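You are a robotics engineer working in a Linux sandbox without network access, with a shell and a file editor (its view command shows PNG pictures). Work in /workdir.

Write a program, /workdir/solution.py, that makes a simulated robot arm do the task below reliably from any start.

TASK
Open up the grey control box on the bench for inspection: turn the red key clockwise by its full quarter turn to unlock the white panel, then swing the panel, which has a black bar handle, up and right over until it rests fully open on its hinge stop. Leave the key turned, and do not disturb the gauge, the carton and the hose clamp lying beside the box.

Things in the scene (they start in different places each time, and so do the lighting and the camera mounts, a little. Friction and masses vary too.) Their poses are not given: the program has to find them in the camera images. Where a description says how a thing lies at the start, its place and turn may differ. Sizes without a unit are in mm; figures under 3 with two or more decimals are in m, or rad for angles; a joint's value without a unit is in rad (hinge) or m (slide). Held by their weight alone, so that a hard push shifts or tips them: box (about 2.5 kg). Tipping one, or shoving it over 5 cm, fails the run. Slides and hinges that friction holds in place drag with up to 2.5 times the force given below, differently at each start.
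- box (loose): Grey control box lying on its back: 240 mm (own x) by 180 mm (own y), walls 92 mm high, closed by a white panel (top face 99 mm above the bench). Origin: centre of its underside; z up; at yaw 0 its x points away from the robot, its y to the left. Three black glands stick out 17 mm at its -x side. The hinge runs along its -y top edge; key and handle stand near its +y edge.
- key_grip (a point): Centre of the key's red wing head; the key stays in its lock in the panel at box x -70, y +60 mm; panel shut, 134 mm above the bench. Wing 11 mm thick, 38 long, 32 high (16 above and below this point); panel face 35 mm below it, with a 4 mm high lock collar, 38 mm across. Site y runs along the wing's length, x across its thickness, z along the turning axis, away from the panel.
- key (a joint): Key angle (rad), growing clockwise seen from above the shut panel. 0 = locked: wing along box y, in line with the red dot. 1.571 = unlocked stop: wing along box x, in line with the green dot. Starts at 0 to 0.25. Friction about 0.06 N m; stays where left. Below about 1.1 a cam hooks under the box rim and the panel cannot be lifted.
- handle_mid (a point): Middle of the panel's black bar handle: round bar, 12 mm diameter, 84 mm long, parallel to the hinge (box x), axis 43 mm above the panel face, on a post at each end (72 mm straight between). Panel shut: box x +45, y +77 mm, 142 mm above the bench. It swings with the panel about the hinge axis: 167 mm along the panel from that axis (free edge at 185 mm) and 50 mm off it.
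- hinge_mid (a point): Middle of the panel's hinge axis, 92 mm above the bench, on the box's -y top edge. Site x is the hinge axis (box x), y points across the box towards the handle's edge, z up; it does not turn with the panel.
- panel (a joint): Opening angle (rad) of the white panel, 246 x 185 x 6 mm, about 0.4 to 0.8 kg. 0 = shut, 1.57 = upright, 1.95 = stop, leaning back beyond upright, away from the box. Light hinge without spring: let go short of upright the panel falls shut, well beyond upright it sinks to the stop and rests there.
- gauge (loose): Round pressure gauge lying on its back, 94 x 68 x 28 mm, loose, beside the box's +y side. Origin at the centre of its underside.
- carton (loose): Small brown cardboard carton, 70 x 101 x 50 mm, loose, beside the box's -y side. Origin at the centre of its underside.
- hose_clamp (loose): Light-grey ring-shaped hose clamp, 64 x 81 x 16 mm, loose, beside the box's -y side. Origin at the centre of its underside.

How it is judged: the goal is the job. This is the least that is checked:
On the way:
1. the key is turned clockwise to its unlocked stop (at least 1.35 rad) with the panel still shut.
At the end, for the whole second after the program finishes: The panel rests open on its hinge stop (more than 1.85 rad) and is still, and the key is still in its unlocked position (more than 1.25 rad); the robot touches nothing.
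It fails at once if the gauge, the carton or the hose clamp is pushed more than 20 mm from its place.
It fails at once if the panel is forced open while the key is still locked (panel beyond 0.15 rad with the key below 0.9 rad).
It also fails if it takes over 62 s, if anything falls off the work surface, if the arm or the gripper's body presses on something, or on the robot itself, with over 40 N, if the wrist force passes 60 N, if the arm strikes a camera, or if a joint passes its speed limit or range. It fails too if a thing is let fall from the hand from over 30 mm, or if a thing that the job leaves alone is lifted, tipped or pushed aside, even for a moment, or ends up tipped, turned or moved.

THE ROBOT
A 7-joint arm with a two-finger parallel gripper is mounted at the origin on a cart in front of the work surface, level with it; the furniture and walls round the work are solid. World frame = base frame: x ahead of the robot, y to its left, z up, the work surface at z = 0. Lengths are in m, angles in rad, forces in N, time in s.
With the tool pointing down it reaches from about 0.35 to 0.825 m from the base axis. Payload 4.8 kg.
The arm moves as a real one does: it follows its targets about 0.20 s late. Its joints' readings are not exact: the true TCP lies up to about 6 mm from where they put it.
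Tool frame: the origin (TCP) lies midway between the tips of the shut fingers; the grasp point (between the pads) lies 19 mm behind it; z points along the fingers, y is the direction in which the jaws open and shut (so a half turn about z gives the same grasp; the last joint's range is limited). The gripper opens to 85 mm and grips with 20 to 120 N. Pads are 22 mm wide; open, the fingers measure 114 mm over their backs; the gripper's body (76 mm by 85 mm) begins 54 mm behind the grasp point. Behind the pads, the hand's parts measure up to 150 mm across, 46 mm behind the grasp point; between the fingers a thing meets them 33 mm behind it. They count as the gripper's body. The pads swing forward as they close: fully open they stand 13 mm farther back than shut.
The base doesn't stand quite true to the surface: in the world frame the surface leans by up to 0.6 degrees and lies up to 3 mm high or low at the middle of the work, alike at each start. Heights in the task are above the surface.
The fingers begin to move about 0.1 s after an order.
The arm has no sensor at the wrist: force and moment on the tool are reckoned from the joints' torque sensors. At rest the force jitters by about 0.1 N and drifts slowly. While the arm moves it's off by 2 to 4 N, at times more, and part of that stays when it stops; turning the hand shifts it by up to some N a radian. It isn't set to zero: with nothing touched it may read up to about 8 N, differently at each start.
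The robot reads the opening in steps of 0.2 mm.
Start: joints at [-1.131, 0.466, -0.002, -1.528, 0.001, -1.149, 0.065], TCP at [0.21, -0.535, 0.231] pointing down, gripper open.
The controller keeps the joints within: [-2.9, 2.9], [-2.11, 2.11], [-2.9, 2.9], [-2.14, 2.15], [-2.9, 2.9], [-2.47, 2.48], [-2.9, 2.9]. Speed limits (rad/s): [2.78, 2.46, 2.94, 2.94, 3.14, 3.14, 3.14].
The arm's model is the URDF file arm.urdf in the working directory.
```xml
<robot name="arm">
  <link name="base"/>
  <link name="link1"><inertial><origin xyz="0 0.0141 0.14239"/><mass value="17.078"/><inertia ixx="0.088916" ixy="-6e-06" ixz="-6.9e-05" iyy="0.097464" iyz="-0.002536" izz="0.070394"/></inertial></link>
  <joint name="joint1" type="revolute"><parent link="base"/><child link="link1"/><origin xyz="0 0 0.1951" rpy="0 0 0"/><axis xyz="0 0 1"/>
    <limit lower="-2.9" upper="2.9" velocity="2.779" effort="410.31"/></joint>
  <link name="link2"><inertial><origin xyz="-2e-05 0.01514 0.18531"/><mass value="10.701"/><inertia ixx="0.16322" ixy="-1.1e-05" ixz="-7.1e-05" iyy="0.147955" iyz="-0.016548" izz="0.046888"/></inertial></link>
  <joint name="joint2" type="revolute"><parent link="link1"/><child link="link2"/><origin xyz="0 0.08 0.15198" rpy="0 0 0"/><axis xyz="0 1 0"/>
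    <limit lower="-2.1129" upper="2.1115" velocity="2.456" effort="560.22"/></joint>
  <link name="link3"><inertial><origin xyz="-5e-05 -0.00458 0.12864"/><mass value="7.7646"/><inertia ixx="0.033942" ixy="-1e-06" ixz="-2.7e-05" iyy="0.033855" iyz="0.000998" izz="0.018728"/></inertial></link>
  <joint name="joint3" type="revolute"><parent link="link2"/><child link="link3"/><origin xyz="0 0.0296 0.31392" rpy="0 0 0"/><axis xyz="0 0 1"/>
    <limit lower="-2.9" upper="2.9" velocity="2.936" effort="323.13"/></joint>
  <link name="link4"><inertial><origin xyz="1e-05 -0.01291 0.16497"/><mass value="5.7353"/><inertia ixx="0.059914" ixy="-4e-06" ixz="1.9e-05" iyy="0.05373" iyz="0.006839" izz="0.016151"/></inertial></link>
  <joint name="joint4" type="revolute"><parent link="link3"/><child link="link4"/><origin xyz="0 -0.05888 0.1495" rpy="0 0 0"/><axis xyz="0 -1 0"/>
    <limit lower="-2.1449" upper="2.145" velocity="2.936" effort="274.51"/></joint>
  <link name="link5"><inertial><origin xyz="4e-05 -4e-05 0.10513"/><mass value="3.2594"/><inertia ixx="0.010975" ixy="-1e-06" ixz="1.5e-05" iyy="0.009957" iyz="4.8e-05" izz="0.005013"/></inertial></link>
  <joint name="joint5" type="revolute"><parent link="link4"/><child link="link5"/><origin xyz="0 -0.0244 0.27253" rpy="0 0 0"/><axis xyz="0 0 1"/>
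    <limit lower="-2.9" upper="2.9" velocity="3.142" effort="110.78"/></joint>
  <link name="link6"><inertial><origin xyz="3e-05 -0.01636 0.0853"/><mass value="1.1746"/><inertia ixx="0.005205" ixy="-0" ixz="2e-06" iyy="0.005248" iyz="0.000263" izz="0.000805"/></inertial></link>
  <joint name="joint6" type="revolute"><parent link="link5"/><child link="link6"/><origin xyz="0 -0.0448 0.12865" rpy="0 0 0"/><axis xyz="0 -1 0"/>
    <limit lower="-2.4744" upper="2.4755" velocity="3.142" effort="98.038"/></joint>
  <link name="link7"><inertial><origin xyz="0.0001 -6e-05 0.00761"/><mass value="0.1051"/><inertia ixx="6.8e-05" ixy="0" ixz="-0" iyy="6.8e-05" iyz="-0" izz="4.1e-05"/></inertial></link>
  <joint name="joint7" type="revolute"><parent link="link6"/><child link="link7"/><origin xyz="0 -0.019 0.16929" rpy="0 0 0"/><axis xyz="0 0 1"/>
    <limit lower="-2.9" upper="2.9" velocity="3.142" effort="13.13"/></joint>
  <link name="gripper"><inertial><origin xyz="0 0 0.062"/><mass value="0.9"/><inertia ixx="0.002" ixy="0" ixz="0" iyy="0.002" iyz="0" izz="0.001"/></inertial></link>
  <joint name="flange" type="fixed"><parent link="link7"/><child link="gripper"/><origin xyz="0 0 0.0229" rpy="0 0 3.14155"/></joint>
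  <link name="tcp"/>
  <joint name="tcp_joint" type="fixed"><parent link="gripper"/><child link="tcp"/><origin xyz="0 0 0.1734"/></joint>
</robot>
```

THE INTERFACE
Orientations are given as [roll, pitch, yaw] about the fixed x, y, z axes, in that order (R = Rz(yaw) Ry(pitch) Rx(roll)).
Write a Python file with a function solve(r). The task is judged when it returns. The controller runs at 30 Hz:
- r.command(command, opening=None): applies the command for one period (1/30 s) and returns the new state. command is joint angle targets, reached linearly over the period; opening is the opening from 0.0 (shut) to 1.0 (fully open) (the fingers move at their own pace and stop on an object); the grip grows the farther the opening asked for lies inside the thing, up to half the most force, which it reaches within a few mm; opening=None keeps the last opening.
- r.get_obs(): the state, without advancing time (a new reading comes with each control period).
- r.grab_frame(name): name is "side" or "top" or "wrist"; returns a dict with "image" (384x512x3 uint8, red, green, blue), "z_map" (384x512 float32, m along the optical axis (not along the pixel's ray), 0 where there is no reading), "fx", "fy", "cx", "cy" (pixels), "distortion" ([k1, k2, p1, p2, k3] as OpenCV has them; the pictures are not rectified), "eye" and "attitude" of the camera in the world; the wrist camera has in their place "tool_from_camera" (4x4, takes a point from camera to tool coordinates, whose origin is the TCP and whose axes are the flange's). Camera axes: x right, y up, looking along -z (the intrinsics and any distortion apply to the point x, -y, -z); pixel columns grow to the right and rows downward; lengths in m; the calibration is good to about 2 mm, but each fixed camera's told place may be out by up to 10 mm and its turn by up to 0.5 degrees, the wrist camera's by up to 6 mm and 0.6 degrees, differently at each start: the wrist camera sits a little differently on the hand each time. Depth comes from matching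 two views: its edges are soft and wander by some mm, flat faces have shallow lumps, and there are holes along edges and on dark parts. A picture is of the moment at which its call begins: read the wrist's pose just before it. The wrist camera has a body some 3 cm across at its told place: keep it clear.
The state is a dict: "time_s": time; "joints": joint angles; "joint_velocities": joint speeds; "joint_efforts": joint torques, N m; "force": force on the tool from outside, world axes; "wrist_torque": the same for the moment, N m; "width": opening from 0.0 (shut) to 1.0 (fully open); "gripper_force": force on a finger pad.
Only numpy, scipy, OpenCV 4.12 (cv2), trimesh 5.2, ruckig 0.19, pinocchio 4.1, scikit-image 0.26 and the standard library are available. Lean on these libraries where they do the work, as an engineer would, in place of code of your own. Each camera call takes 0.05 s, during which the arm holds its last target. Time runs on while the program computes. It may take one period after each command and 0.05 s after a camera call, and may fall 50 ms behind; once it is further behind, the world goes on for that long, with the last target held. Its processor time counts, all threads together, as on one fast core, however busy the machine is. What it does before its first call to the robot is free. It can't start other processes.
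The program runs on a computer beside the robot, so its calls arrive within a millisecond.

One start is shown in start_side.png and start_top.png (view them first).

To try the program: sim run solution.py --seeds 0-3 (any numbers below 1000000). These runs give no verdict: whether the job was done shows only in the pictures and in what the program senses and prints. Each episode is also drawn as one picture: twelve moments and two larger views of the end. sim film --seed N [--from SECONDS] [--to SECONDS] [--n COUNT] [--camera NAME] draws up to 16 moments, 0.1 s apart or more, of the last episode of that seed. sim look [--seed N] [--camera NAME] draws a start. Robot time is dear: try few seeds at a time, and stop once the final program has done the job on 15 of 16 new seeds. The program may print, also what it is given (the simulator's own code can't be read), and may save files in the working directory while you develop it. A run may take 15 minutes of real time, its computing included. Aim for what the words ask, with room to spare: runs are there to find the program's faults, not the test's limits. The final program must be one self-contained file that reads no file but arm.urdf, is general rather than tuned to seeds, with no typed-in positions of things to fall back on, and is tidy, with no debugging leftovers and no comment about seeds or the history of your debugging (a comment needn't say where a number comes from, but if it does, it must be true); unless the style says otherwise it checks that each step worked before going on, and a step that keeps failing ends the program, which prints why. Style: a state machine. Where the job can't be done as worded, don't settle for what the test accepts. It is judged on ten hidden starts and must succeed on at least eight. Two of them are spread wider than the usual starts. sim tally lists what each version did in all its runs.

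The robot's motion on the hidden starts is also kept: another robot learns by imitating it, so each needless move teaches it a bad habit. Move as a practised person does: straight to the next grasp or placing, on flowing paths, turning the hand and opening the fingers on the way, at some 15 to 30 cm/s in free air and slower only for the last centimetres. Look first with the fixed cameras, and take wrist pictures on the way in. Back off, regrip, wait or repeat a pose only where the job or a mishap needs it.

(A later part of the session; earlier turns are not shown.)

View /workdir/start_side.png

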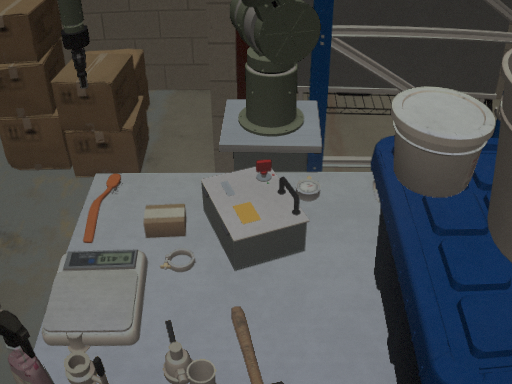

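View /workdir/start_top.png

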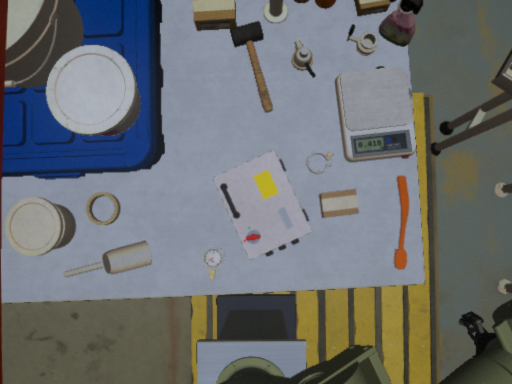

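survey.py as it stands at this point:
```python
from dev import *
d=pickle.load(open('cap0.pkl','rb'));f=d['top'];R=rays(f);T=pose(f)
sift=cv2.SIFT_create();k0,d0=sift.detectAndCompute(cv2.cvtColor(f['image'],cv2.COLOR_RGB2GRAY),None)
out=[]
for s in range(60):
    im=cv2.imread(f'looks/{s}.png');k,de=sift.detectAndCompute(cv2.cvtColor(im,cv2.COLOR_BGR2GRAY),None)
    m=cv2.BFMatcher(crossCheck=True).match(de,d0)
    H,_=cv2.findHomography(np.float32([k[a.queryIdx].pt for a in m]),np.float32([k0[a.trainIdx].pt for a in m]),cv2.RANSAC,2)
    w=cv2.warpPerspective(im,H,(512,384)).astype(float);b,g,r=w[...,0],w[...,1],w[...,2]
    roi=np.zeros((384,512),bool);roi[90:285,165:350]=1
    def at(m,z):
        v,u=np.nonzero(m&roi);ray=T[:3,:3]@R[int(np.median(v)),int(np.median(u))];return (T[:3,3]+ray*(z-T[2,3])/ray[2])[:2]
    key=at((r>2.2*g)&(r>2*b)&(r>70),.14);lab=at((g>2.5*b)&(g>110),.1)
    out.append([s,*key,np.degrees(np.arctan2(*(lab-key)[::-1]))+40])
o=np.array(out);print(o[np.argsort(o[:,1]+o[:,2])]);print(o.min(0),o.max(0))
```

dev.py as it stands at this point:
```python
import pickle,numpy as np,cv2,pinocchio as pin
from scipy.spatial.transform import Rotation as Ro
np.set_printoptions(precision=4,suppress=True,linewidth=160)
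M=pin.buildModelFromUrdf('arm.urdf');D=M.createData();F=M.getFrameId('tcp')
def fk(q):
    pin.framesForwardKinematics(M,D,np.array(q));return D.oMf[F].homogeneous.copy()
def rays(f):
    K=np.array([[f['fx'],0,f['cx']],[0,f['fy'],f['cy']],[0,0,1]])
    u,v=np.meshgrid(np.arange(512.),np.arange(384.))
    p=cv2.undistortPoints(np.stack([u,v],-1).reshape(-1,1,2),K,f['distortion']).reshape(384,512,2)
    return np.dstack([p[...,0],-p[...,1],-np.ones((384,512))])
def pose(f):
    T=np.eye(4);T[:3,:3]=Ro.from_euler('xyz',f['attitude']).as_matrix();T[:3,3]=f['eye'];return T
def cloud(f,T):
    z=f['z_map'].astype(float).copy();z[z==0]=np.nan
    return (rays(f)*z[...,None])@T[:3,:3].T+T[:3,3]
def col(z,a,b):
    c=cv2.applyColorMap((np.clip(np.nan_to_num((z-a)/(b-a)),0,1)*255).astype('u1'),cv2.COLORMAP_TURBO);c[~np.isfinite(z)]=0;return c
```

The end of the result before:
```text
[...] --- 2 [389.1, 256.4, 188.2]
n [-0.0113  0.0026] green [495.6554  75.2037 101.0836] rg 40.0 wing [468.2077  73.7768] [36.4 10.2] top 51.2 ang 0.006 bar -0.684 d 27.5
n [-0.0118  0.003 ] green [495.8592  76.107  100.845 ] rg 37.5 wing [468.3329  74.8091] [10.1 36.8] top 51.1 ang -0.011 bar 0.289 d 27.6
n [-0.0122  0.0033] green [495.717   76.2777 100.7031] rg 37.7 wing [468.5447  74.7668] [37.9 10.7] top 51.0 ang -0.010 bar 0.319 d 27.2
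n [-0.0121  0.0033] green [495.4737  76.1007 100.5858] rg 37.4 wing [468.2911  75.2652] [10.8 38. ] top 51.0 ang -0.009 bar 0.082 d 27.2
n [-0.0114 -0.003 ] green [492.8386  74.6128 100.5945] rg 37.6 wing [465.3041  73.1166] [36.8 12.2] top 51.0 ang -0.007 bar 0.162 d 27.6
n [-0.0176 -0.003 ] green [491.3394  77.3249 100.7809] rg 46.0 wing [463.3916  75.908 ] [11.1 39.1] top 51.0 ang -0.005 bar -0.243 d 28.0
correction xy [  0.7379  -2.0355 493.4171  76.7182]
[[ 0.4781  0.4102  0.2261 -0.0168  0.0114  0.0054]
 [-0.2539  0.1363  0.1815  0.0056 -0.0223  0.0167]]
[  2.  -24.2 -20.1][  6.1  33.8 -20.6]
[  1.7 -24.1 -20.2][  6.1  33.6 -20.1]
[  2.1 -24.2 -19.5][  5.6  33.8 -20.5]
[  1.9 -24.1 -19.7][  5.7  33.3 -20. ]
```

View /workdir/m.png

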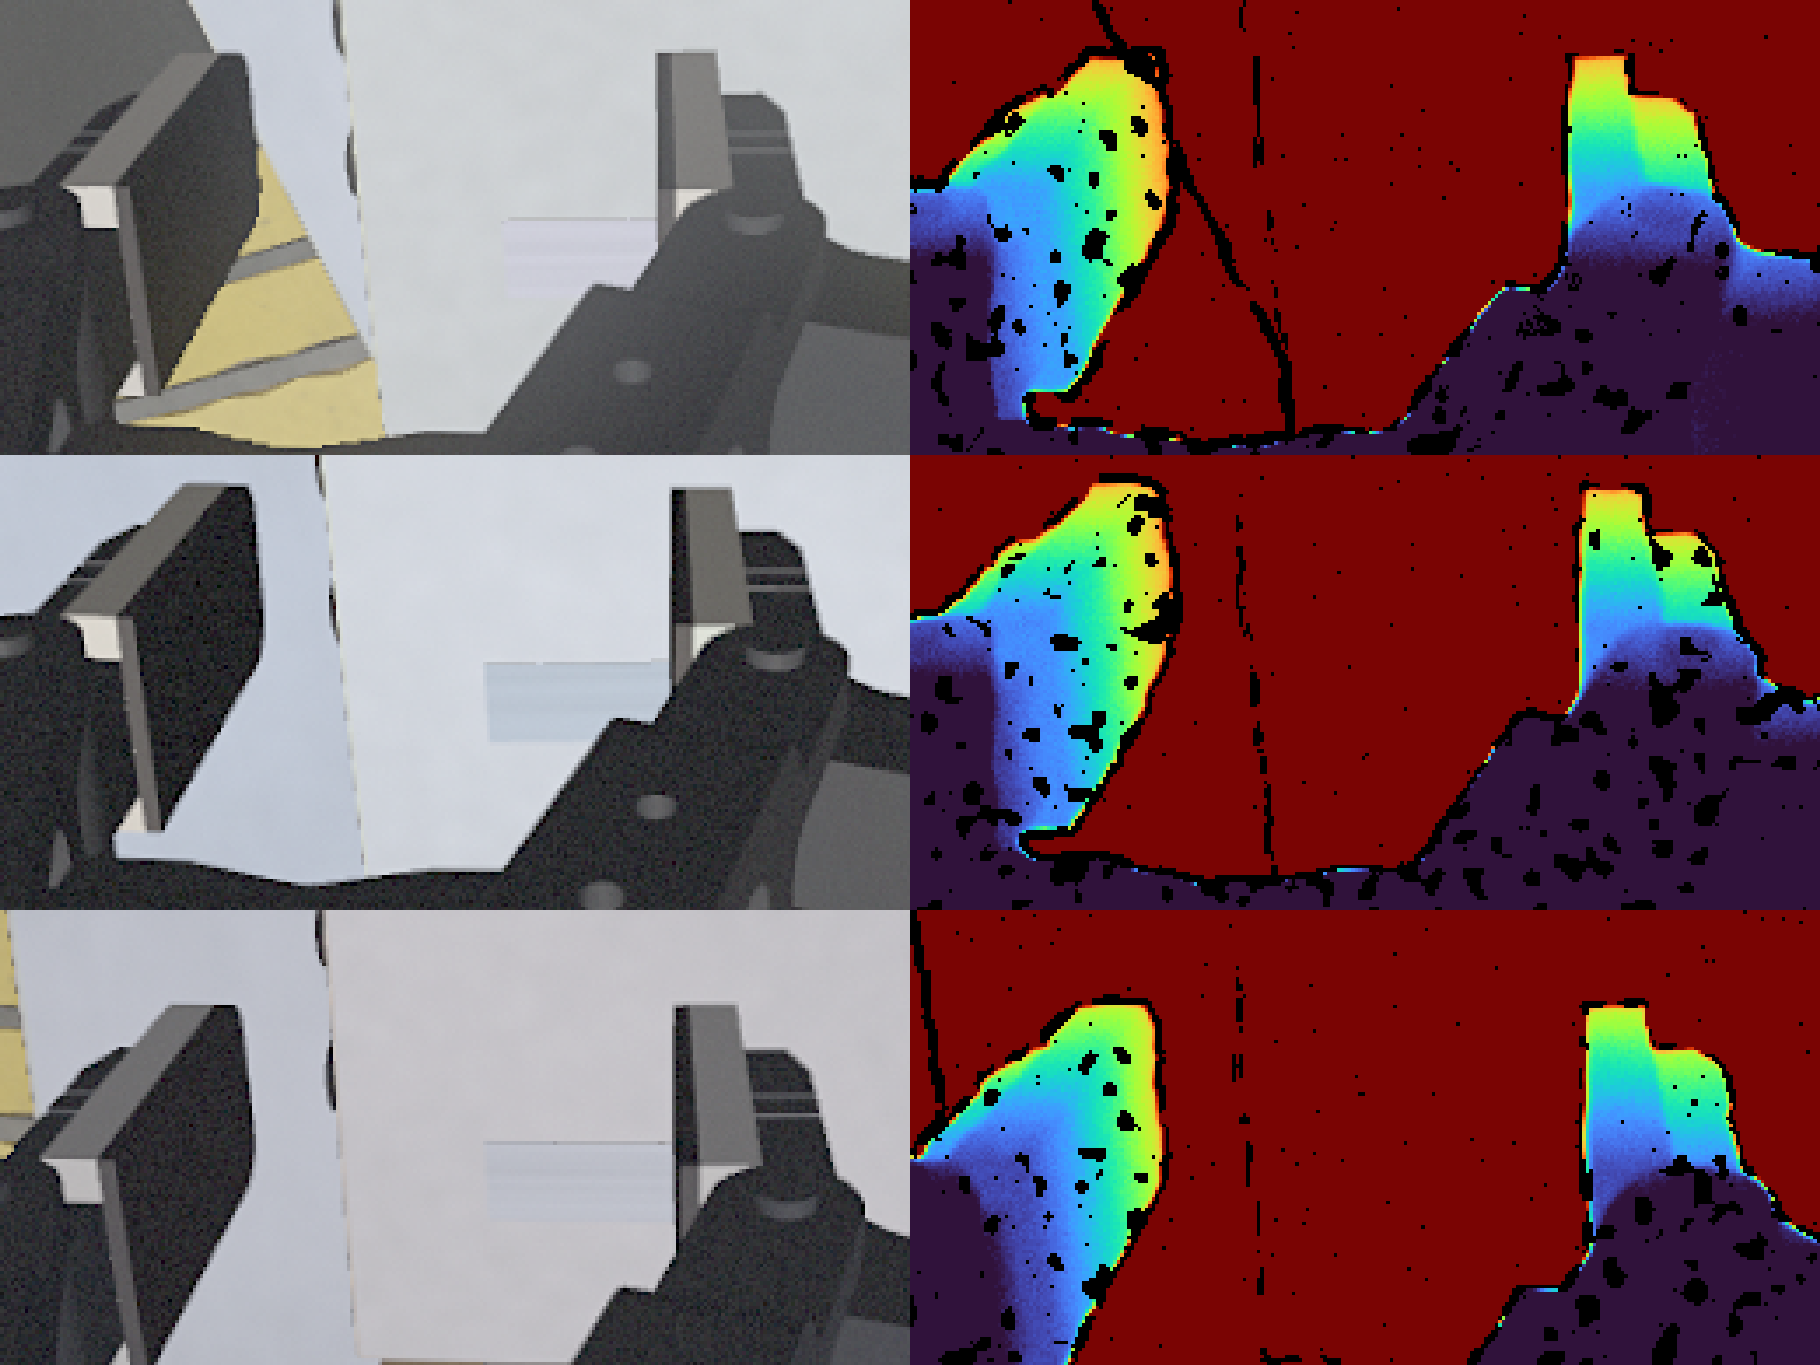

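```bash
cd /workdir; cat >> survey.py <<'E'
np.save('survey.npy',o)
E
python survey.py >/dev/null; cat > an2.py <<'E'
from dev import *
o=np.load('survey.npy');rows=[]
for s,x,y,a in o:
    R=Ro.from_euler('z',a,degrees=True).as_matrix();c=np.array([x,y,0])-R@[-.07,.06,0];h=c+R@[.045,-.198,.228]
    w=[np.linalg.norm(h+.352*R@[-np.sin(b),-np.cos(b)*np.sin(t),np.cos(b)*np.cos(t)]-[0,0,.347]) for b,t in np.radians([(0,60),(30,60),(45,60),(45,45)])]
    rows.append([s,*c[:2],a,np.hypot(*h[:2]),*w])
r=np.array(rows);print(r[np.argsort(r[:,5])][[0,15,30,45]+list(range(50,60))]);print(r.min(0),r.max(0))
for k in range(3):
    d=pickle.load(open(f'hov{k}.pkl','rb'))
    for ob,f in d['w']:
        T=f['tool_from_camera'];Q=cloud(f,T);R=rays(f)@T[:3,:3].T;w=ob['width']*.0425
        near=(Q[...,2]>-.04)&(Q[...,2]<.012)&(abs(Q[...,1]-w-.004)<.016)&(abs(Q[...,0]-.011)<.012)
        near=cv2.morphologyEx(near.astype('u1'),cv2.MORPH_CLOSE,np.ones((5,5)));near=cv2.morphologyEx(near,cv2.MORPH_OPEN,np.ones((5,5)))
        v0=np.nonzero(near.any(1))[0][0];u0=int(np.median(near[v0+5:v0+25].argmax(1)))
        face=np.s_[v0+5:v0+28,u0+5:u0+14];x=np.nanmedian(Q[face][...,0]);g=f['image'].mean(2);dark=g<1.4*np.median(g[face])
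        v=v0-4+(~dark[v0-4:v0+5,u0+5:u0+14]).sum(0).mean();u=u0-4+(~dark[v0+3:v0+9,u0-4:u0+5]).sum(1).mean()
        ray=R[round(v),round(u)];p=T[:3,3]+ray*(x-T[0,3])/ray[0]
        print(k,v0,u0,round(v,1),round(u,1),1e3*(np.array([.011,w,0])-p))
    L=d['log'];print(np.array([np.r_[l[1]['force'],l[1]['wrist_torque'],l[1]['width']] for l in L[::10]])[:(20 if k==0 else 0)])
print([round(l[1]['width'],2) for l in L[:20]])
print(np.array([[l[0][6],l[1]['joints'][6]] for l in L[120:156]]).T)
E
python an2.py
```

```text
[[ 15.       0.5256   0.0472 -19.2192   0.5261   0.6009   0.428    0.3392   0.323 ]
 [ 47.       0.5945  -0.0907 -24.4569   0.6246   0.7123   0.5391   0.4505   0.4336]
 [ 39.       0.5215   0.0513   6.4404   0.6049   0.7664   0.6131   0.5289   0.5012]
 [ 37.       0.5569   0.0343  11.1751   0.6571   0.8331   0.6833   0.5999   0.5711]
 [ 30.       0.617    0.0733  10.663    0.7069   0.8616   0.703    0.617    0.5911]
 [ 38.       0.5435   0.0435  22.8693   0.6729   0.8798   0.7426   0.6636   0.6315]
 [ 50.       0.542   -0.0002  19.9688   0.6739   0.8855   0.7505   0.6723   0.6398]
 [ 44.       0.531   -0.0044  24.1548   0.674    0.8978   0.7692   0.6934   0.6598]
 [ 42.       0.6568   0.0369  10.9065   0.7533   0.9155   0.7583   0.6725   0.6461]
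 [ 35.       0.5663   0.0555  27.1616   0.7039   0.9164   0.7811   0.7026   0.6702]
 [ 49.       0.6168   0.0361  17.7596   0.7333   0.9211   0.7738   0.691    0.6614]
 [ 26.       0.6421   0.0496  16.1555   0.7514   0.9281   0.7761   0.6918   0.6636]
 [  1.       0.6591   0.0491  13.9227   0.762    0.9301   0.7748   0.6895   0.6624]
 [  9.       0.6799   0.0386  27.8866   0.8204   1.0311   0.892    0.8116   0.78  ]]
[  0.       0.4862  -0.1188 -24.9666   0.5255   0.6009   0.428    0.3392   0.323 ] [59.      0.6799  0.0907 27.8866  0.8204  1.0311  0.892   0.8116  0.78  ]
0 231 259 229.8 257.0 [-0.9938 -0.5596  2.9104]
0 231 259 230.0 257.0 [-0.8573 -0.5604  2.5642]
0 231 258 230.0 257.0 [-1.05   -0.5593  3.0529]
0 231 258 230.0 257.0 [-0.9127 -0.5601  2.7048]
0 231 259 230.0 257.0 [-0.8672 -0.5603  2.5894]
0 231 259 230.0 257.0 [-0.8868 -0.5602  2.639 ]
[[-4.1354 -1.3834 -0.7163 -0.2267  0.5948  0.2049  0.9993]
 [-2.4502 -1.5173 -1.7206 -0.2183  0.2623  0.106   0.5744]
 [-0.9646 -0.9598 -0.4046 -0.1362  0.1039  0.0526  0.5508]
 [-0.471  -1.8082 -0.9159 -0.2707  0.006   0.0974  0.5508]
 [ 1.7914 -2.0619  0.2775 -0.3092 -0.2405  0.1574  0.5508]
 [ 2.6938 -3.1233  0.2811 -0.4857 -0.358   0.1922  0.5508]
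 [ 2.9773 -0.9021 -0.4957 -0.1256 -0.4445  0.1645  0.5508]
 [ 1.6903 -0.3341 -0.5953  0.0067 -0.2336  0.0824  0.5508]
 [ 3.3595  1.1251  0.2455  0.1594 -0.5023  0.1837  0.5508]
 [ 3.4892  0.4942 -0.5423  0.1084 -0.5346  0.2044  0.5508]
 [ 4.2866  0.9869  0.146   0.1391 -0.6462  0.2427  0.5508]
 [ 2.5312  2.758  -0.8202  0.4585 -0.3789  0.1783  0.5508]
 [ 2.4719  1.6506  0.2881  0.2287 -0.3771  0.156   0.5508]
 [ 2.2108  1.1949 -0.1836  0.2076 -0.3275  0.1206  0.5508]
 [ 1.9603  0.6387 -1.4616  0.1747 -0.3482  0.0751  0.5508]
 [ 0.1546 -1.2539  0.3151 -0.1748  0.01    0.0604  0.5508]
 [-0.2527  0.0014  0.0275  0.0193  0.0404 -0.0025  0.5508]
 [-0.1301 -0.2992 -1.2618 -0.0555 -0.0548  0.0324  0.5508]
 [-3.7452 -1.2386  0.9362 -0.1327  0.6244  0.2067  0.5508]
 [-0.9257 -0.1193 -0.2978 -0.0061  0.1245  0.0396  0.5508]]
1 225 262 222.0 262.0 [-3.8695 -2.4849  1.8325]
1 224 261 225.0 262.0 [-3.7659 -2.4428  4.8047]
1 225 261 225.0 262.0 [-4.063  -2.4303  5.5873]
1 224 261 225.0 262.0 [-3.8891 -2.4376  5.1293]
1 224 261 225.0 262.0 [-4.0168 -2.4323  5.4657]
1 225 261 225.0 262.0 [-3.8752 -2.4382  5.0925]
[]
2 242 263 242.0 262.0 [ 0.0671 -2.3551 12.0587]
2 242 263 242.0 262.0 [ 0.0894 -2.3559 12.0069]
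2 242 263 242.0 262.2 [ 0.2065 -2.3603 11.7348]
2 242 263 242.0 262.2 [ 0.121  -2.3571 11.9335]
2 242 263 242.0 262.0 [ 0.1955 -2.3599 11.7604]
2 242 262 242.0 262.3 [ 0.0629 -2.3549 12.0687]
[]
[1.0, 1.0, 1.0, 0.96, 0.91, 0.86, 0.8, 0.75, 0.69, 0.63, 0.57, 0.55, 0.55, 0.55, 0.55, 0.55, 0.55, 0.55, 0.55, 0.55]
[[-1.3884 -1.3713 -1.344  -1.3072 -1.2618 -1.2087 -1.1488 -1.0828 -1.0117 -0.9363 -0.8574 -0.776  -0.6928 -0.6088 -0.5248 -0.4417 -0.3602 -0.2814 -0.206
  -0.1348 -0.0689 -0.0089  0.0442  0.0896  0.1263  0.1537  0.1707  0.1766  0.1766  0.1766  0.1766  0.1766  0.1766  0.1766  0.1766  0.1766]
 [-1.3942 -1.3942 -1.3937 -1.3911 -1.3846 -1.3727 -1.3547 -1.3298 -1.2976 -1.2583 -1.2121 -1.1594 -1.1007 -1.0368 -0.9684 -0.896  -0.8206 -0.743  -0.6639
  -0.5841 -0.5047 -0.4262 -0.3498 -0.2761 -0.206  -0.1404 -0.0801 -0.0261  0.0209  0.06    0.0909  0.1143  0.1318  0.1446  0.1539  0.1605]]
```

```bash
cd /workdir; cat > solution.py <<'E'
"""Unlock the control box with its key and swing its panel open onto the hinge stop.

The top camera finds the box and whatever stands tall near it; a wrist picture on
the way in refines the box's pose.  The hand turns the key, moves across to the
handle and carries it round the hinge.  It tilts less than the panel does, so the
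round bar swivels between the pads.  The steps are the states of `Job`.
"""
import itertools
import math

import cv2
import numpy as np
import pinocchio as pin
import ruckig
from scipy import ndimage
from scipy.interpolate import PchipInterpolator
from scipy.spatial import cKDTree

X, Y, Z = np.eye(3)

# The box, in its own frame with the panel shut.
PANEL_SIZE = np.array([0.246, 0.185])
PANEL_Z = 0.099
KEY = np.array([-0.070, 0.060, 0.134])
KEY_TOP = 0.150
HANDLE = np.array([0.045, 0.077, 0.142])
HINGE = np.array([0.0, -0.090, 0.092])
KEY_THICKNESS, BAR_THICKNESS = 0.011, 0.012
KEY_STOP, KEY_UNLOCKED = 1.571, 1.45
PANEL_STOP, PANEL_OPEN = 1.95, 1.88

# The robot; places on the hand are in the tool frame.
PERIOD = 1 / 30
STROKE = 0.085
JOINT_RANGE = np.array([2.9, 2.11, 2.9, 2.14, 2.9, 2.47, 2.9]) - 0.01
SHOULDER = np.array([0.0, 0.0, 0.347])
WRIST = np.array([0.0, 0.0, -0.366])
EASY_REACH = (0.435, 0.81)      # shoulder to wrist, with the elbow clear of its extremes
HAND_SPHERES = np.array([       # x, y, z, radius
    [0, 0.042, -0.065, 0.020], [0, -0.042, -0.065, 0.020],      # knuckles
    [0, 0.048, -0.100, 0.022], [0, -0.048, -0.100, 0.022],
    [0, 0, -0.110, 0.048], [0, 0, -0.150, 0.048], [0, 0, -0.190, 0.050],    # body
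    [0.067, 0.024, -0.143, 0.025],                              # camera
    [0, 0, -0.230, 0.055], [0, 0, -0.280, 0.065], [*WRIST, 0.130]])         # wrist
READY_WIDTH = 0.047             # jaw gap on the way to a grasp
PAD_CORNER = np.array([0.011, READY_WIDTH / 2, -0.005])     # the +y pad's, at that gap
RELEASE_WIDTH = 0.032           # narrow enough to keep the fingers off the open panel

# The motion.
FREE_SPEED, NEAR_SPEED, FINAL_SPEED = 0.28, 0.17, 0.08
TURN_RATE = 1.7
VIEW_DISTANCE = 0.11            # still to go to the key when the wrist picture is taken
CLEARANCE = 0.025
SQUEEZE = 0.003
FORCE_LIMIT = 25.0
ATTEMPTS = 3


class StepFailed(Exception):
    """A step did not have the effect it should have had."""


# ---------------------------------------------------------------- geometry

def shift(offset):
    return pin.SE3(np.eye(3), np.asarray(offset, float))


def turn(axis, angle):
    return pin.SE3(pin.exp3(axis * angle), np.zeros(3))


def ease(s):
    return s * s * (3 - 2 * s)


def curve(start, via, end):
    """Path (0..1 -> pose) between two poses: a Bezier curve with the control points `via`."""
    points = np.array([start.translation, *via, end.translation])
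    twist = pin.log3(start.rotation.T @ end.rotation)
    n = len(points) - 1

    def path(s):
        weights = np.array([math.comb(n, i) * s ** i * (1 - s) ** (n - i) for i in range(n + 1)])
        return pin.SE3(start.rotation @ pin.exp3(twist * ease(s)), weights @ points)
    return path


def swung(opening):
    """Takes points of the shut panel to where they are at the given opening angle."""
    return shift(HINGE) * turn(X, opening) * shift(-HINGE)


def key_grasp(angle, lean):
    """Tool pose in the box frame on the key, leaning in the plane of the wing."""
    return (shift(KEY + 0.004 * Z) * turn(Z, KEY_STOP - angle) * turn(Y, -lean)
            * turn(X, np.pi) * shift(0.017 * Z))


def handle_grasp(opening, pitch, first_tilt, last_tilt):
    """Tool pose in the box frame on the bar, pitched along it and tilted about it."""
    bar = swung(opening).act(HANDLE)
    tilt = first_tilt + (last_tilt - first_tilt) * opening / PANEL_STOP
    return shift(bar) * turn(X, tilt) * turn(Y, -pitch) * turn(X, np.pi) * shift(0.016 * Z)


def choose_grasps(box, obstacles):
    """The most upright key and handle grasps that stay in reach and clear of the obstacles."""
    tree = cKDTree(obstacles)

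    def shortfall(grasps):
        worst = 0.0
        for grasp in grasps:
            tool = box * grasp
            centres = HAND_SPHERES[:, :3] @ tool.rotation.T + tool.translation
            gap = np.min(tree.query(centres, distance_upper_bound=0.2)[0] - HAND_SPHERES[:, 3])
            reach = np.linalg.norm(tool.act(WRIST) - SHOULDER)
            worst = max(worst, CLEARANCE - gap, EASY_REACH[0] - reach, reach - EASY_REACH[1])
        return worst

    def key_cost(lean):
        return shortfall(key_grasp(a, lean) for a in np.linspace(0, KEY_STOP, 6)), abs(lean)

    def handle_cost(style):
        pitch, first_tilt, last_tilt = style
        return (shortfall(handle_grasp(a, *style) for a in (0, 0.3, 0.7, 1.3, PANEL_STOP)),
                pitch + 1.5 * (first_tilt - last_tilt))

    styles = itertools.product(range(0, 51, 10), (0, 12, 24, 35), (60, 50, 40))
    return (min(np.radians(range(-24, 25, 6)), key=key_cost),
            min(np.radians(list(styles)), key=handle_cost))


# -------------------------------------------------------------- perception

def pixel_rays(frame):
    """Each pixel's ray in camera axes, scaled to unit depth."""
    rows, columns = frame["z_map"].shape
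    lens = np.array([[frame["fx"], 0, frame["cx"]], [0, frame["fy"], frame["cy"]], [0, 0, 1]])
    pixels = np.dstack(np.meshgrid(np.arange(columns), np.arange(rows))).astype(np.float32)
    flat = cv2.undistortPoints(pixels.reshape(-1, 1, 2), lens, np.asarray(frame["distortion"]))
    right, down = flat.reshape(rows, columns, 2).transpose(2, 0, 1)
    return np.dstack([right, -down, -np.ones_like(right)])


def point_map(frame, rays, camera):
    """Each pixel's point, in the frame that the camera's pose is given in; NaN in holes."""
    depth = np.where(frame["z_map"] > 0, frame["z_map"], np.float32("nan"))
    return cv2.transform(rays * depth[..., None], camera.homogeneous[:3])


def red_mask(image):
    red, green, blue = cv2.split(image)
    return (red > 40) & (red // 2 > np.maximum(green, blue))


def fit_plane(points, tolerance, name):
    """Centre and upward normal of the plane that most of the points lie on."""
    inliers = points
    for band in (4 * tolerance, 2 * tolerance, tolerance, tolerance):
        if len(inliers) < 100:
            raise StepFailed(f"the {name} is not where it was expected")
        centre = inliers.mean(axis=0)
        normal = np.linalg.eigh(np.cov(inliers.T))[1][:, 0]
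        inliers = points[np.abs((points - centre) @ normal) < band]
    return centre, normal * np.sign(normal[2])


def find_box(points, red):
    """The shut box's pose from the top view: a panel-sized plateau with a red key on it."""
    in_front = (points[..., 0] > 0.28) & (np.hypot(points[..., 0], points[..., 1]) < 1.0)
    bench, up = fit_plane(points[in_front & (np.abs(points[..., 2]) < 0.03)][::10], 0.004, "bench")
    height = (points - bench) @ up
    labels, _ = ndimage.label(ndimage.binary_opening(in_front & (height > 0.075) & (height < 0.17)))
    for label in np.unique(labels[red & (labels > 0)]):
        plateau = labels == label
        centre, size, degrees = cv2.minAreaRect(points[plateau][:, :2].copy())
        if np.abs(sorted(size, reverse=True) - PANEL_SIZE).max() > 0.03:
            continue
        yaw = np.radians(degrees if size[0] > size[1] else degrees + 90)
        origin = [*centre, np.median(points[plateau][:, 2]) - PANEL_Z]
        key = np.median(points[plateau & red], axis=0)
        for half_turn in (0, np.pi):
            box = shift(origin) * turn(Z, yaw + half_turn)
            if np.linalg.norm((box.act(KEY) - key)[:2]) < 0.025:
                return box
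    raise StepFailed("the top camera shows no shut box with a red key")


def find_obstacles(points):
    """Points of the top view that stand taller than the box, less those on depth edges."""
    x, z = points[..., 0], np.nan_to_num(points[..., 2])
    smooth = cv2.morphologyEx(z, cv2.MORPH_GRADIENT, np.ones((3, 3))) < 0.05
    return points[smooth & (x > 0.4) & (z > 0.18) & (z < 0.7)]


def mount_error(frame, rays):
    """Shift that corrects the wrist camera's told place, from where it sees a pad's corner."""
    camera = pin.SE3(np.asarray(frame["tool_from_camera"]))
    points = point_map(frame, rays, camera)
    pad = cv2.inRange(np.nan_to_num(points, nan=1.0), PAD_CORNER - [0.012, 0.012, 0.035],
                      PAD_CORNER + [0.012, 0.020, 0.017])
    for operation in (cv2.MORPH_CLOSE, cv2.MORPH_OPEN):
        pad = cv2.morphologyEx(pad, operation, np.ones((5, 5)))
    top = int(pad.any(axis=1).argmax())
    left = int(np.median(pad[top + 5:top + 25].argmax(axis=1)))
    if min(top, left) < 5:
        raise StepFailed("the wrist camera does not see the fingertip")

    # Depth places the pad's side face; its outline is sharper in the colour picture.
    face = np.s_[top + 5:top + 28, left + 5:left + 14]
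    face_x = np.nanmedian(points[face][..., 0])
    grey = cv2.cvtColor(frame["image"], cv2.COLOR_RGB2GRAY)
    backdrop = grey > 1.4 * np.median(grey[face])
    rows_above = np.median(backdrop[top - 5:top + 5, left + 5:left + 14].sum(axis=0))
    columns_beside = np.median(backdrop[top + 3:top + 10, left - 5:left + 5].sum(axis=1))
    row = top - 5 + int(rows_above) if rows_above else top
    column = left - 5 + int(columns_beside) if columns_beside else left
    ray = camera.rotation @ rays[row, column]
    error = PAD_CORNER - (camera.translation + ray * (face_x - camera.translation[0]) / ray[0])
    if not np.linalg.norm(error) < 0.016:
        raise StepFailed("the wrist camera sees the fingertip in an implausible place")
    return error


def find_key(points, red, radius):
    """Centre and angle of the key's wing, from its top edge; points are in the box frame."""
    wing = points[red]
    wing = wing[(np.linalg.norm(wing[:, :2] - KEY[:2], axis=1) < radius)
                & (np.abs(wing[:, 2] - KEY_TOP) < 0.007), :2]
    if len(wing) < 100:
        raise StepFailed("the wrist camera does not see the key")
    axes = np.linalg.eigh(np.cov(wing.T))[1]
    centre = axes @ np.percentile(wing @ axes, [3, 97], axis=0).mean(axis=0)
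    return centre, (np.arctan2(*axes[:, 1]) + np.pi / 4) % np.pi - np.pi / 4


def refine_box(box, frame, rays, camera):
    """The box's pose and the key's angle from a wrist picture of panel, key and handle."""
    points = point_map(frame, rays, box.inverse() * camera)[::4, ::4]
    on_panel = np.all(np.abs(points - PANEL_Z * Z) < [*PANEL_SIZE / 2 - 0.01, 0.035], axis=-1)
    centre, normal = fit_plane(points[on_panel], 0.002, "panel")
    box = box * pin.SE3(pin.exp3(np.cross(Z, normal)), (centre @ normal - PANEL_Z) * normal)

    points = point_map(frame, rays, box.inverse() * camera)
    key, key_angle = find_key(points, red_mask(frame["image"]), 0.06)
    span = (HANDLE - KEY)[:2]
    bar = points[np.abs(points[..., 2] - HANDLE[2] - 0.005) < 0.007][:, :2] - key
    bar = bar[np.all(np.abs(bar - span) < 0.025, axis=1)]
    if len(bar) < 100:
        raise StepFailed("the wrist camera does not see the handle")
    yaw = np.arctan((np.percentile(bar[:, 1], [5, 95]).mean() - span[1]) / span[0])
    return box * shift([*key, KEY[2]]) * turn(Z, yaw) * shift(-KEY), key_angle + yaw


def panel_angle(box, frame, rays, camera):
    """The opening angle of a panel that stands near its stop."""
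    points = point_map(frame, rays, (box * swung(PANEL_STOP)).inverse() * camera)[::3, ::3]
    on_panel = np.all(np.abs(points - PANEL_Z * Z) < [*PANEL_SIZE / 2 - 0.01, 0.025], axis=-1)
    _, normal = fit_plane(points[on_panel], 0.002, "open panel")
    return PANEL_STOP + np.arctan2(-normal[1], normal[2])


# ------------------------------------------------------------------ motion

class Arm:
    """Moves the tool along Cartesian paths, watching the force, and works the fingers."""

    def __init__(self, robot):
        self.model = pin.buildModelFromUrdf("arm.urdf")
        self.data = self.model.createData()
        self.tcp = self.model.getFrameId("tcp")
        self.robot = robot
        self.state = robot.get_obs()
        self.joints = np.array(self.state["joints"])

    def pose_at(self, joints):
        pin.framesForwardKinematics(self.model, self.data, np.asarray(joints))
        return self.data.oMf[self.tcp].copy()

    def target(self):
        return self.pose_at(self.joints)

    def width(self):
        return self.state["width"] * STROKE

    def holds(self, thickness):
        return abs(self.width() - thickness) < 0.004 and self.state["gripper_force"] > 5

    def tick(self, width=None):
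        self.state = self.robot.command(self.joints, None if width is None else width / STROKE)

    def aim(self, pose):
        """Sets the joint targets for a pose near the last one; joint 3 keeps the elbow up."""
        joints = self.joints.copy()
        for _ in range(3):
            now = self.pose_at(joints)
            error = np.r_[pose.translation - now.translation,
                          pin.log3(pose.rotation @ now.rotation.T)]
            jacobian = pin.computeFrameJacobian(self.model, self.data, joints, self.tcp,
                                                pin.LOCAL_WORLD_ALIGNED)
            jacobian[:, 2] = 0
            joints += jacobian.T @ np.linalg.solve(jacobian @ jacobian.T + 1e-5 * np.eye(6), error)
        too_fast = np.abs(joints - self.joints) > 0.9 * self.model.velocityLimit * PERIOD
        if np.any(too_fast | (np.abs(joints) > JOINT_RANGE)):
            raise StepFailed("the path leaves the arm's reach")
        self.joints = joints

    def travel(self, path, speed, end_speed, width=None, flow_in=False, flow_out=False):
        """Runs along a path, yielding its parameter after each period.

        With `flow_in` or `flow_out` the hand is under way at that end of the path.
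        """
        knots = np.linspace(0, 1, 40)
        steps = [a.actInv(b) for a, b in itertools.pairwise(map(path, knots))]
        lengths = np.linalg.norm([step.translation for step in steps], axis=1)
        angles = np.linalg.norm([pin.log3(step.rotation) for step in steps], axis=1)
        pace = np.interp(lengths[::-1].cumsum()[::-1], [0.015, 0.07], [end_speed, speed])
        clock = np.r_[0, np.cumsum(np.hypot(lengths / pace, angles / TURN_RATE) + 1e-6)]
        parameter = PchipInterpolator(clock, knots)

        request, timing = ruckig.InputParameter(1), ruckig.Trajectory(1)
        request.current_position, request.target_position = [0.0], [clock[-1]]
        request.current_velocity, request.target_velocity = [float(flow_in)], [float(flow_out)]
        request.max_velocity, request.max_acceleration, request.max_jerk = [1.0], [3.5], [25.0]
        ruckig.Ruckig(1).calculate(request, timing)

        rest_force = np.array(self.state["force"])
        for t in np.linspace(0, timing.duration, math.ceil(timing.duration / PERIOD) + 1)[1:]:
            s = float(parameter(timing.at_time(t)[0][0]))
            self.aim(path(s))
            self.tick(width)
            yield s
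            if np.linalg.norm(self.state["force"]) > np.linalg.norm(rest_force) + FORCE_LIMIT:
                raise StepFailed("the hand met more resistance than it should")

    def move(self, *args, **kwargs):
        """Runs along a whole path; the arguments are those of `travel`."""
        for _ in self.travel(*args, **kwargs):
            pass

    def grip(self, thickness, name):
        for _ in range(40):
            before = self.width()
            self.tick(thickness - SQUEEZE)
            if self.holds(thickness) and abs(self.width() - before) < 0.0003:
                return
        raise StepFailed(f"the fingers did not close on the {name}")

    def release(self, width):
        for _ in range(40):
            self.tick(width)
            if self.width() > width - 0.008:
                return
        raise StepFailed("the fingers did not open")


# ----------------------------------------------------------- state machine

class Job:
    """Each state is a method that returns the next state, or None when the job is done."""

    def __init__(self, robot):
        self.robot = robot
        self.arm = Arm(robot)
        self.home = self.arm.target()
        self.wrist_rays = pixel_rays(robot.grab_frame("wrist"))
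        self.mount_error = None
        self.box = self.key_lean = self.handle_style = None
        self.key_angle = 0.125      # middle of its starting range, until it is seen
        self.carried_to = 0.0       # the panel's opening angle while the hand carries it

    def run(self):
        state, failures = self.look, 0
        while state:
            try:
                state = state()
            except StepFailed as reason:
                failures += 1
                print(f"{state.__name__} failed: {reason}")
                if failures == ATTEMPTS:
                    print(f"Giving up after {ATTEMPTS} failures.")
                    return
                state = self.back_off

    def on_key(self, angle):
        return self.box * key_grasp(angle, self.key_lean)

    def on_handle(self, opening):
        return self.box * handle_grasp(opening, *self.handle_style)

    def wrist_view(self):
        """A wrist picture, its pixels' rays and the camera's corrected pose in the world."""
        tool = self.arm.pose_at(self.robot.get_obs()["joints"])
        frame = self.robot.grab_frame("wrist")
        if self.mount_error is None:
            self.mount_error = mount_error(frame, self.wrist_rays)
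        mount = shift(self.mount_error) * pin.SE3(np.asarray(frame["tool_from_camera"]))
        return frame, self.wrist_rays, tool * mount

    def look(self):
        frame = self.robot.grab_frame("top")
        camera = pin.SE3(pin.rpy.rpyToMatrix(*frame["attitude"]), np.asarray(frame["eye"]))
        points = point_map(frame, pixel_rays(frame), camera)
        self.box = find_box(points, red_mask(frame["image"]))
        self.key_lean, self.handle_style = choose_grasps(self.box, find_obstacles(points))
        return self.reach_key

    def reach_key(self):
        """One sweep to the key, its last part corrected by a wrist picture."""
        start, grasp = self.arm.target(), self.on_key(self.key_angle)
        back = (start.translation - grasp.translation) * (X + Y)
        view = shift(0.02 * back) * grasp * shift(-VIEW_DISTANCE * Z)
        crest = grasp.act(-0.19 * Z) + 0.07 * back
        self.arm.move(curve(start, [crest + 0.35 * back, crest], view),
                      FREE_SPEED, NEAR_SPEED, READY_WIDTH, flow_out=True)

        self.box, self.key_angle = refine_box(self.box, *self.wrist_view())
        grasp = self.on_key(self.key_angle)
        via = [view.translation + 0.3 * (view.translation - crest), grasp.act(-0.06 * Z)]
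        self.arm.move(curve(view, via, grasp), NEAR_SPEED, FINAL_SPEED, flow_in=True)
        return self.grip_key if self.key_angle < KEY_UNLOCKED else self.reach_handle

    def grip_key(self):
        self.arm.grip(KEY_THICKNESS, "key")
        return self.turn_key

    def turn_key(self):
        first, last = self.key_angle, KEY_STOP + 0.01       # the pads give a little
        for s in self.arm.travel(lambda s: self.on_key(first + s * (last - first)),
                                 NEAR_SPEED, NEAR_SPEED):
            self.key_angle = first + s * (last - first)
        for _ in range(5):      # the arm runs behind its targets
            self.arm.tick()
        return self.release_key

    def release_key(self):
        self.arm.release(READY_WIDTH)
        frame, rays, camera = self.wrist_view()
        points = point_map(frame, rays, self.box.inverse() * camera)
        _, self.key_angle = find_key(points, red_mask(frame["image"]), 0.03)
        if self.key_angle < KEY_UNLOCKED:
            raise StepFailed(f"the key has only turned to {self.key_angle:.2f} rad")
        return self.reach_handle

    def reach_handle(self):
        """Wing and bar are now nearly in line, so the open jaws pass from one to the other."""
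        start, grasp = self.arm.target(), self.on_handle(0)
        via = [0.8 * a.translation + 0.2 * b.translation + 0.03 * Z
               for a, b in ((start, grasp), (grasp, start))]
        self.arm.move(curve(start, via, grasp), NEAR_SPEED, FINAL_SPEED)
        return self.grip_handle

    def grip_handle(self):
        self.arm.grip(BAR_THICKNESS, "handle")
        return self.swing_panel

    def swing_panel(self):
        try:
            for s in self.arm.travel(lambda s: self.on_handle(s * PANEL_STOP),
                                     NEAR_SPEED, FINAL_SPEED):
                self.carried_to = s * PANEL_STOP
                if self.arm.width() < BAR_THICKNESS - SQUEEZE + 0.0005:
                    raise StepFailed("the handle slipped out of the fingers")
        except StepFailed:
            if self.carried_to < PANEL_OPEN:    # beyond that, what resists is the stop
                raise
        for _ in range(4):      # the arm runs behind its targets
            self.arm.tick()
        return self.withdraw

    def withdraw(self):
        self.arm.release(RELEASE_WIDTH)
        self.carried_to = 0.0
        start = self.arm.target()
        self.arm.move(curve(start, [], start * shift(-0.07 * Z)), NEAR_SPEED, NEAR_SPEED)
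        return self.check_panel

    def check_panel(self):
        opening = panel_angle(self.box, *self.wrist_view())
        if opening < PANEL_OPEN:
            raise StepFailed(f"the panel has only opened to {opening:.2f} rad")
        print(f"Done: key turned to {self.key_angle:.2f} rad, panel open at {opening:.2f} rad.")
        return None

    def back_off(self):
        """After a mishap: set the panel down, let go and clear the top camera's view."""
        if self.carried_to and self.arm.holds(BAR_THICKNESS):
            self.arm.move(lambda s: self.on_handle((1 - s) * self.carried_to),
                          NEAR_SPEED, FINAL_SPEED)
        self.carried_to = 0.0
        start = self.arm.target()
        if np.linalg.norm(start.translation - self.home.translation) > 0.01:
            self.arm.release(max(RELEASE_WIDTH, self.arm.width()))
            clear = start.act(-0.12 * Z)
            via = [clear, clear, clear + 0.08 * Z, self.home.translation + 0.1 * (X + Z)]
            self.arm.move(curve(start, via, self.home), FREE_SPEED, FREE_SPEED)
        self.mount_error = None
        return self.look


def solve(r):
    cv2.setNumThreads(1)
    Job(r).run()
E
cat > tail.py <<'E'

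# ---- development logging
import pickle,os,time,sys
class Spy:
    def __init__(s,r): s.r=r;s.log=[];s.frames=[];s.tag=''
    def get_obs(s): return s.r.get_obs()
    def command(s,q,o=None):
        st=s.r.command(q,o);s.log.append((s.tag,np.array(q),st));return st
    def grab_frame(s,n):
        o=s.r.get_obs();f=s.r.grab_frame(n);s.frames.append((n,o,f));return f
def solve(r):
    cv2.setNumThreads(1);np.set_printoptions(precision=3,suppress=True)
    spy=Spy(r)
    for n in 'look reach_key grip_key turn_key release_key reach_handle grip_handle swing_panel withdraw check_panel back_off'.split():
        def wrap(f,n=n):
            def g(self):
                spy.tag=n;return f(self)
            g.__name__=n;return g
        setattr(Job,n,wrap(getattr(Job,n)))
    j=Job(spy);j.run()
    print('box',j.box.translation,'yaw %.1f'%np.degrees(pin.rpy.matrixToRpy(j.box.rotation)[2]),'mount',None if j.mount_error is None else j.mount_error*1e3,'lean',np.degrees(j.key_lean).round(),np.degrees(j.handle_style))
    spy.grab_frame('top');spy.grab_frame('side')
    k=0
    while os.path.exists(f'log{k}.pkl'):k+=1
    print('log',k);pickle.dump(dict(log=spy.log,frames=spy.frames,box=j.box.homogeneous,mount=j.mount_error),open(f'log{k}.pkl','wb'))
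E
cat > off.py <<'E'
import pickle,time,numpy as np,pinocchio as pin,solution as S
from solution import *
np.set_printoptions(precision=3,suppress=True,linewidth=170);cv2.setNumThreads(1)
class Mock:
    def __init__(s): s.q=np.array([-1.131,0.466,-0.002,-1.528,0.001,-1.149,0.065]);s.w=1;s.Q=[s.q]
    def get_obs(s): return dict(joints=s.q,force=np.zeros(3),width=s.w,gripper_force=30)
    def command(s,q,o=None):
        s.q=q.copy();s.Q.append(s.q)
        if o is not None:s.w=max(o,.0115/.085)
        return s.get_obs()
    def grab_frame(s,n): return cap[n]
cap=pickle.load(open('cap0.pkl','rb'));arm=Arm(Mock())
for k in range(3):
    d=pickle.load(open(f'hov{k}.pkl','rb'));f=d['top'];t=time.time()
    P=point_map(f,pixel_rays(f),pin.SE3(pin.rpy.rpyToMatrix(*f['attitude']),f['eye']));box=find_box(P,red_mask(f['image']));obs=find_obstacles(P);print(choose_grasps(box,obs),box.translation,pin.rpy.matrixToRpy(box.rotation),time.time()-t)
    for o,f in d['w'][1:3]:
        rays=pixel_rays(f);t=time.time();e=mount_error(f,rays);b,a=refine_box(box,f,rays,arm.pose_at(o['joints'])*shift(e)*pin.SE3(f['tool_from_camera']))
        print('  ',e*1e3,b.act(KEY)*1e3,pin.rpy.matrixToRpy(b.rotation),round(a,3),round(time.time()-t,3))
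S.pixel_rays=lambda f:None
def trial(c,a):
    m=Mock();j=Job(m);j.box=shift([*c,0])*turn(Z,np.radians(a));j.key_lean,j.handle_style=choose_grasps(j.box,obs)
    S.refine_box=lambda b,*x:(b,0.0);j.wrist_view=lambda:()
    res='ok'
    try:
        for n in 'reach_key grip_key turn_key reach_handle swing_panel withdraw back_off'.split(): getattr(j,n)()
    except StepFailed as e: res=n
    Q=np.array(m.Q);tree=cKDTree(obs);gap=9
    for q in Q[::3]:
        T=arm.pose_at(q);gap=min(gap,np.min(tree.query(HAND_SPHERES[:,:3]@T.rotation.T+T.translation,distance_upper_bound=.3)[0]-HAND_SPHERES[:,3]))
    v=(abs(np.diff(Q,axis=0))*30/arm.model.velocityLimit).max(0)
    if res!='ok' or gap<.02 or v.max()>.65: print(res,np.array(c),round(a),'key',j.box.act(KEY)[:2],np.degrees(j.key_lean).round(),np.degrees(j.handle_style),'gap %.3f v %.2f j%d'%(gap,v.max(),v.argmax()+1),abs(Q).max(0))
for s,x,y,a in np.load('survey.npy'): trial((np.array([x,y,0])-turn(Z,np.radians(a)).act(KEY))[:2],a)
print('wide')
for x in(.46,.52,.6,.7):
  for y in(-.14,0,.11):
    for a in(-35,0,35): trial([x,y],a)
E
python off.py
```

```text
(np.float64(0.0), array([0.   , 0.   , 1.047])) [ 0.472 -0.019 -0.014] [ 0.     0.    -0.313] 0.06633138656616211
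   [-0.857 -0.47  -2.436] [434.516  58.57  128.416] [ 0.001 -0.012 -0.304] 0.22 0.011
   [-1.05  -0.469 -1.947] [434.319  58.69  127.883] [ 0.002 -0.012 -0.306] 0.224 0.009
(np.float64(0.0), array([0.   , 0.   , 1.047])) [ 0.571 -0.035 -0.01 ] [ 0.    0.   -0.16] 0.05562925338745117
   [-3.766 -2.353 -0.195] [513.14   39.788 129.162] [ 0.002 -0.016 -0.139] 0.116 0.009
   [-4.063 -2.34   0.587] [512.61   40.16  128.151] [ 0.002 -0.016 -0.142] 0.128 0.009
(np.float64(0.0), array([0.   , 0.   , 1.047])) [0.533 0.012 0.002] [ 0.    -0.     0.054] 0.05450630187988281
   [ 0.089 -2.266  7.007] [466.222  75.576 128.552] [-0.003 -0.012  0.046] 0.057 0.009
   [ 0.206 -2.27   6.735] [466.534  76.002 128.668] [-0.003 -0.012  0.045] 0.053 0.008
reach_handle [0.68  0.039] 28 key [0.59  0.059] 0.0 [50.  0. 60.] gap 0.076 v 0.80 j7 [1.131 0.619 0.002 1.829 0.517 1.226 1.896]
back_off [0.517 0.002] 7 key [0.44  0.053] 0.0 [ 0.  0. 60.] gap 0.082 v 0.85 j4 [1.131 1.348 0.002 2.019 0.961 2.369 1.484]
back_off [0.512 0.068] 15 key [0.429 0.108] 0.0 [ 0.  0. 60.] gap 0.049 v 0.81 j4 [1.131 1.346 0.002 2.019 0.954 2.363 1.495]
back_off [ 0.572 -0.086] 0 key [ 0.503 -0.026] 0.0 [10.  0. 60.] gap 0.152 v 0.74 j4 [1.131 1.355 0.002 1.854 1.028 2.238 1.541]
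back_off [0.516 0.043] 21 key [0.43  0.074] 0.0 [10.  0. 60.] gap 0.089 v 0.69 j4 [1.131 1.347 0.002 2.038 0.982 2.306 1.677]
back_off [0.527 0.025] 10 key [0.448 0.072] 0.0 [ 0.  0. 60.] gap 0.060 v 0.81 j4 [1.131 1.373 0.002 1.991 0.974 2.363 1.504]
back_off [ 0.519 -0.1  ] -3 key [ 0.453 -0.036] 0.0 [ 0.  0. 60.] gap 0.160 v 0.63 j4 [1.131 1.363 0.002 1.989 0.96  2.35  1.51 ]
back_off [ 0.525 -0.036] 10 key [0.445 0.011] 0.0 [10.  0. 60.] gap 0.148 v 0.74 j4 [1.131 1.345 0.002 2.013 0.995 2.303 1.638]
back_off [0.514 0.009] 10 key [0.435 0.056] 0.0 [ 0.  0. 60.] gap 0.080 v 0.60 j4 [1.131 1.353 0.002 2.032 0.939 2.36  1.536]
wide
reach_key [ 0.46 -0.14] 0 key [ 0.39 -0.08] 0.0 [10.  0. 60.] gap 9.000 v 0.34 j7 [1.131 0.466 0.002 2.129 0.001 1.18  1.679]
reach_key [ 0.46 -0.14] 35 key [ 0.368 -0.131] 0.0 [30. 24. 40.] gap 9.000 v 0.58 j7 [1.131 0.466 0.002 1.917 0.001 1.182 2.844]
reach_key [0.46 0.  ] 0 key [0.39 0.06] -18.0 [ 0.  0. 60.] gap 0.155 v 0.27 j7 [1.131 0.466 0.002 2.129 0.372 1.282 0.816]
reach_key [0.46 0.  ] 35 key [0.368 0.009] 0.0 [20. 24. 60.] gap 9.000 v 0.58 j7 [1.131 0.466 0.002 2.011 0.001 1.178 2.841]
reach_key [0.46 0.11] 35 key [0.368 0.119] 0.0 [10.  0. 60.] gap 9.000 v 0.58 j7 [1.131 0.466 0.002 2.053 0.001 1.183 2.857]
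reach_key [ 0.52 -0.14] 35 key [ 0.428 -0.131] 0.0 [50. 24. 50.] gap 9.000 v 0.57 j7 [1.131 0.466 0.002 1.817 0.001 1.191 2.849]
reach_key [0.52 0.  ] 35 key [0.428 0.009] 0.0 [20. 12. 40.] gap 9.000 v 0.57 j7 [1.131 0.466 0.002 1.917 0.001 1.179 2.874]
reach_key [0.52 0.11] 35 key [0.428 0.119] 0.0 [20.  0. 60.] gap 9.000 v 0.56 j7 [1.131 0.466 0.002 1.974 0.001 1.177 2.872]
reach_key [ 0.6  -0.14] 35 key [ 0.508 -0.131] 0.0 [50.  0. 40.] gap 9.000 v 0.55 j7 [1.131 0.466 0.002 1.694 0.002 1.214 2.864]
reach_key [0.6 0. ] 35 key [0.508 0.009] 0.0 [50. 24. 60.] gap 9.000 v 0.54 j7 [1.131 0.466 0.002 1.81  0.002 1.192 2.874]
turn_key [0.6  0.11] -35 key [0.577 0.199] 24.0 [ 0. 12. 60.] gap 0.024 v 0.89 j7 [1.131 0.514 0.002 2.018 0.527 1.149 1.146]
swing_panel [0.6  0.11] 0 key [0.53 0.17] 0.0 [30.  0. 60.] gap 0.029 v 0.85 j5 [1.131 0.557 0.002 2.018 1.086 1.193 1.414]
reach_key [0.6  0.11] 35 key [0.508 0.119] 0.0 [30.  0. 50.] gap 9.000 v 0.53 j7 [1.131 0.466 0.002 1.88  0.001 1.185 2.859]
reach_key [ 0.7  -0.14] 35 key [ 0.608 -0.131] 0.0 [50.  0. 40.] gap 9.000 v 0.52 j7 [1.131 0.466 0.002 1.612 0.002 1.268 2.841]
turn_key [0.7 0. ] -35 key [0.677 0.089] 24.0 [ 0.  0. 60.] gap 0.104 v 0.87 j7 [1.131 0.663 0.002 1.813 0.499 1.149 1.285]
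reach_key [0.7 0. ] 35 key [0.608 0.009] 0.0 [50.  0. 40.] gap 9.000 v 0.51 j7 [1.131 0.466 0.002 1.712 0.002 1.236 2.88 ]
turn_key [0.7  0.11] -35 key [0.677 0.199] 24.0 [ 0. 24. 60.] gap -0.001 v 0.87 j7 [1.131 0.672 0.002 1.886 0.456 1.149 1.083]
turn_key [0.7  0.11] 0 key [0.63 0.17] 24.0 [10. 24. 60.] gap 0.013 v 0.85 j7 [1.131 0.722 0.002 1.805 0.525 1.17  1.742]
reach_key [0.7  0.11] 35 key [0.608 0.119] 6.0 [50.  0. 50.] gap 0.267 v 0.47 j7 [1.131 0.466 0.002 1.748 0.031 1.327 2.854]
```

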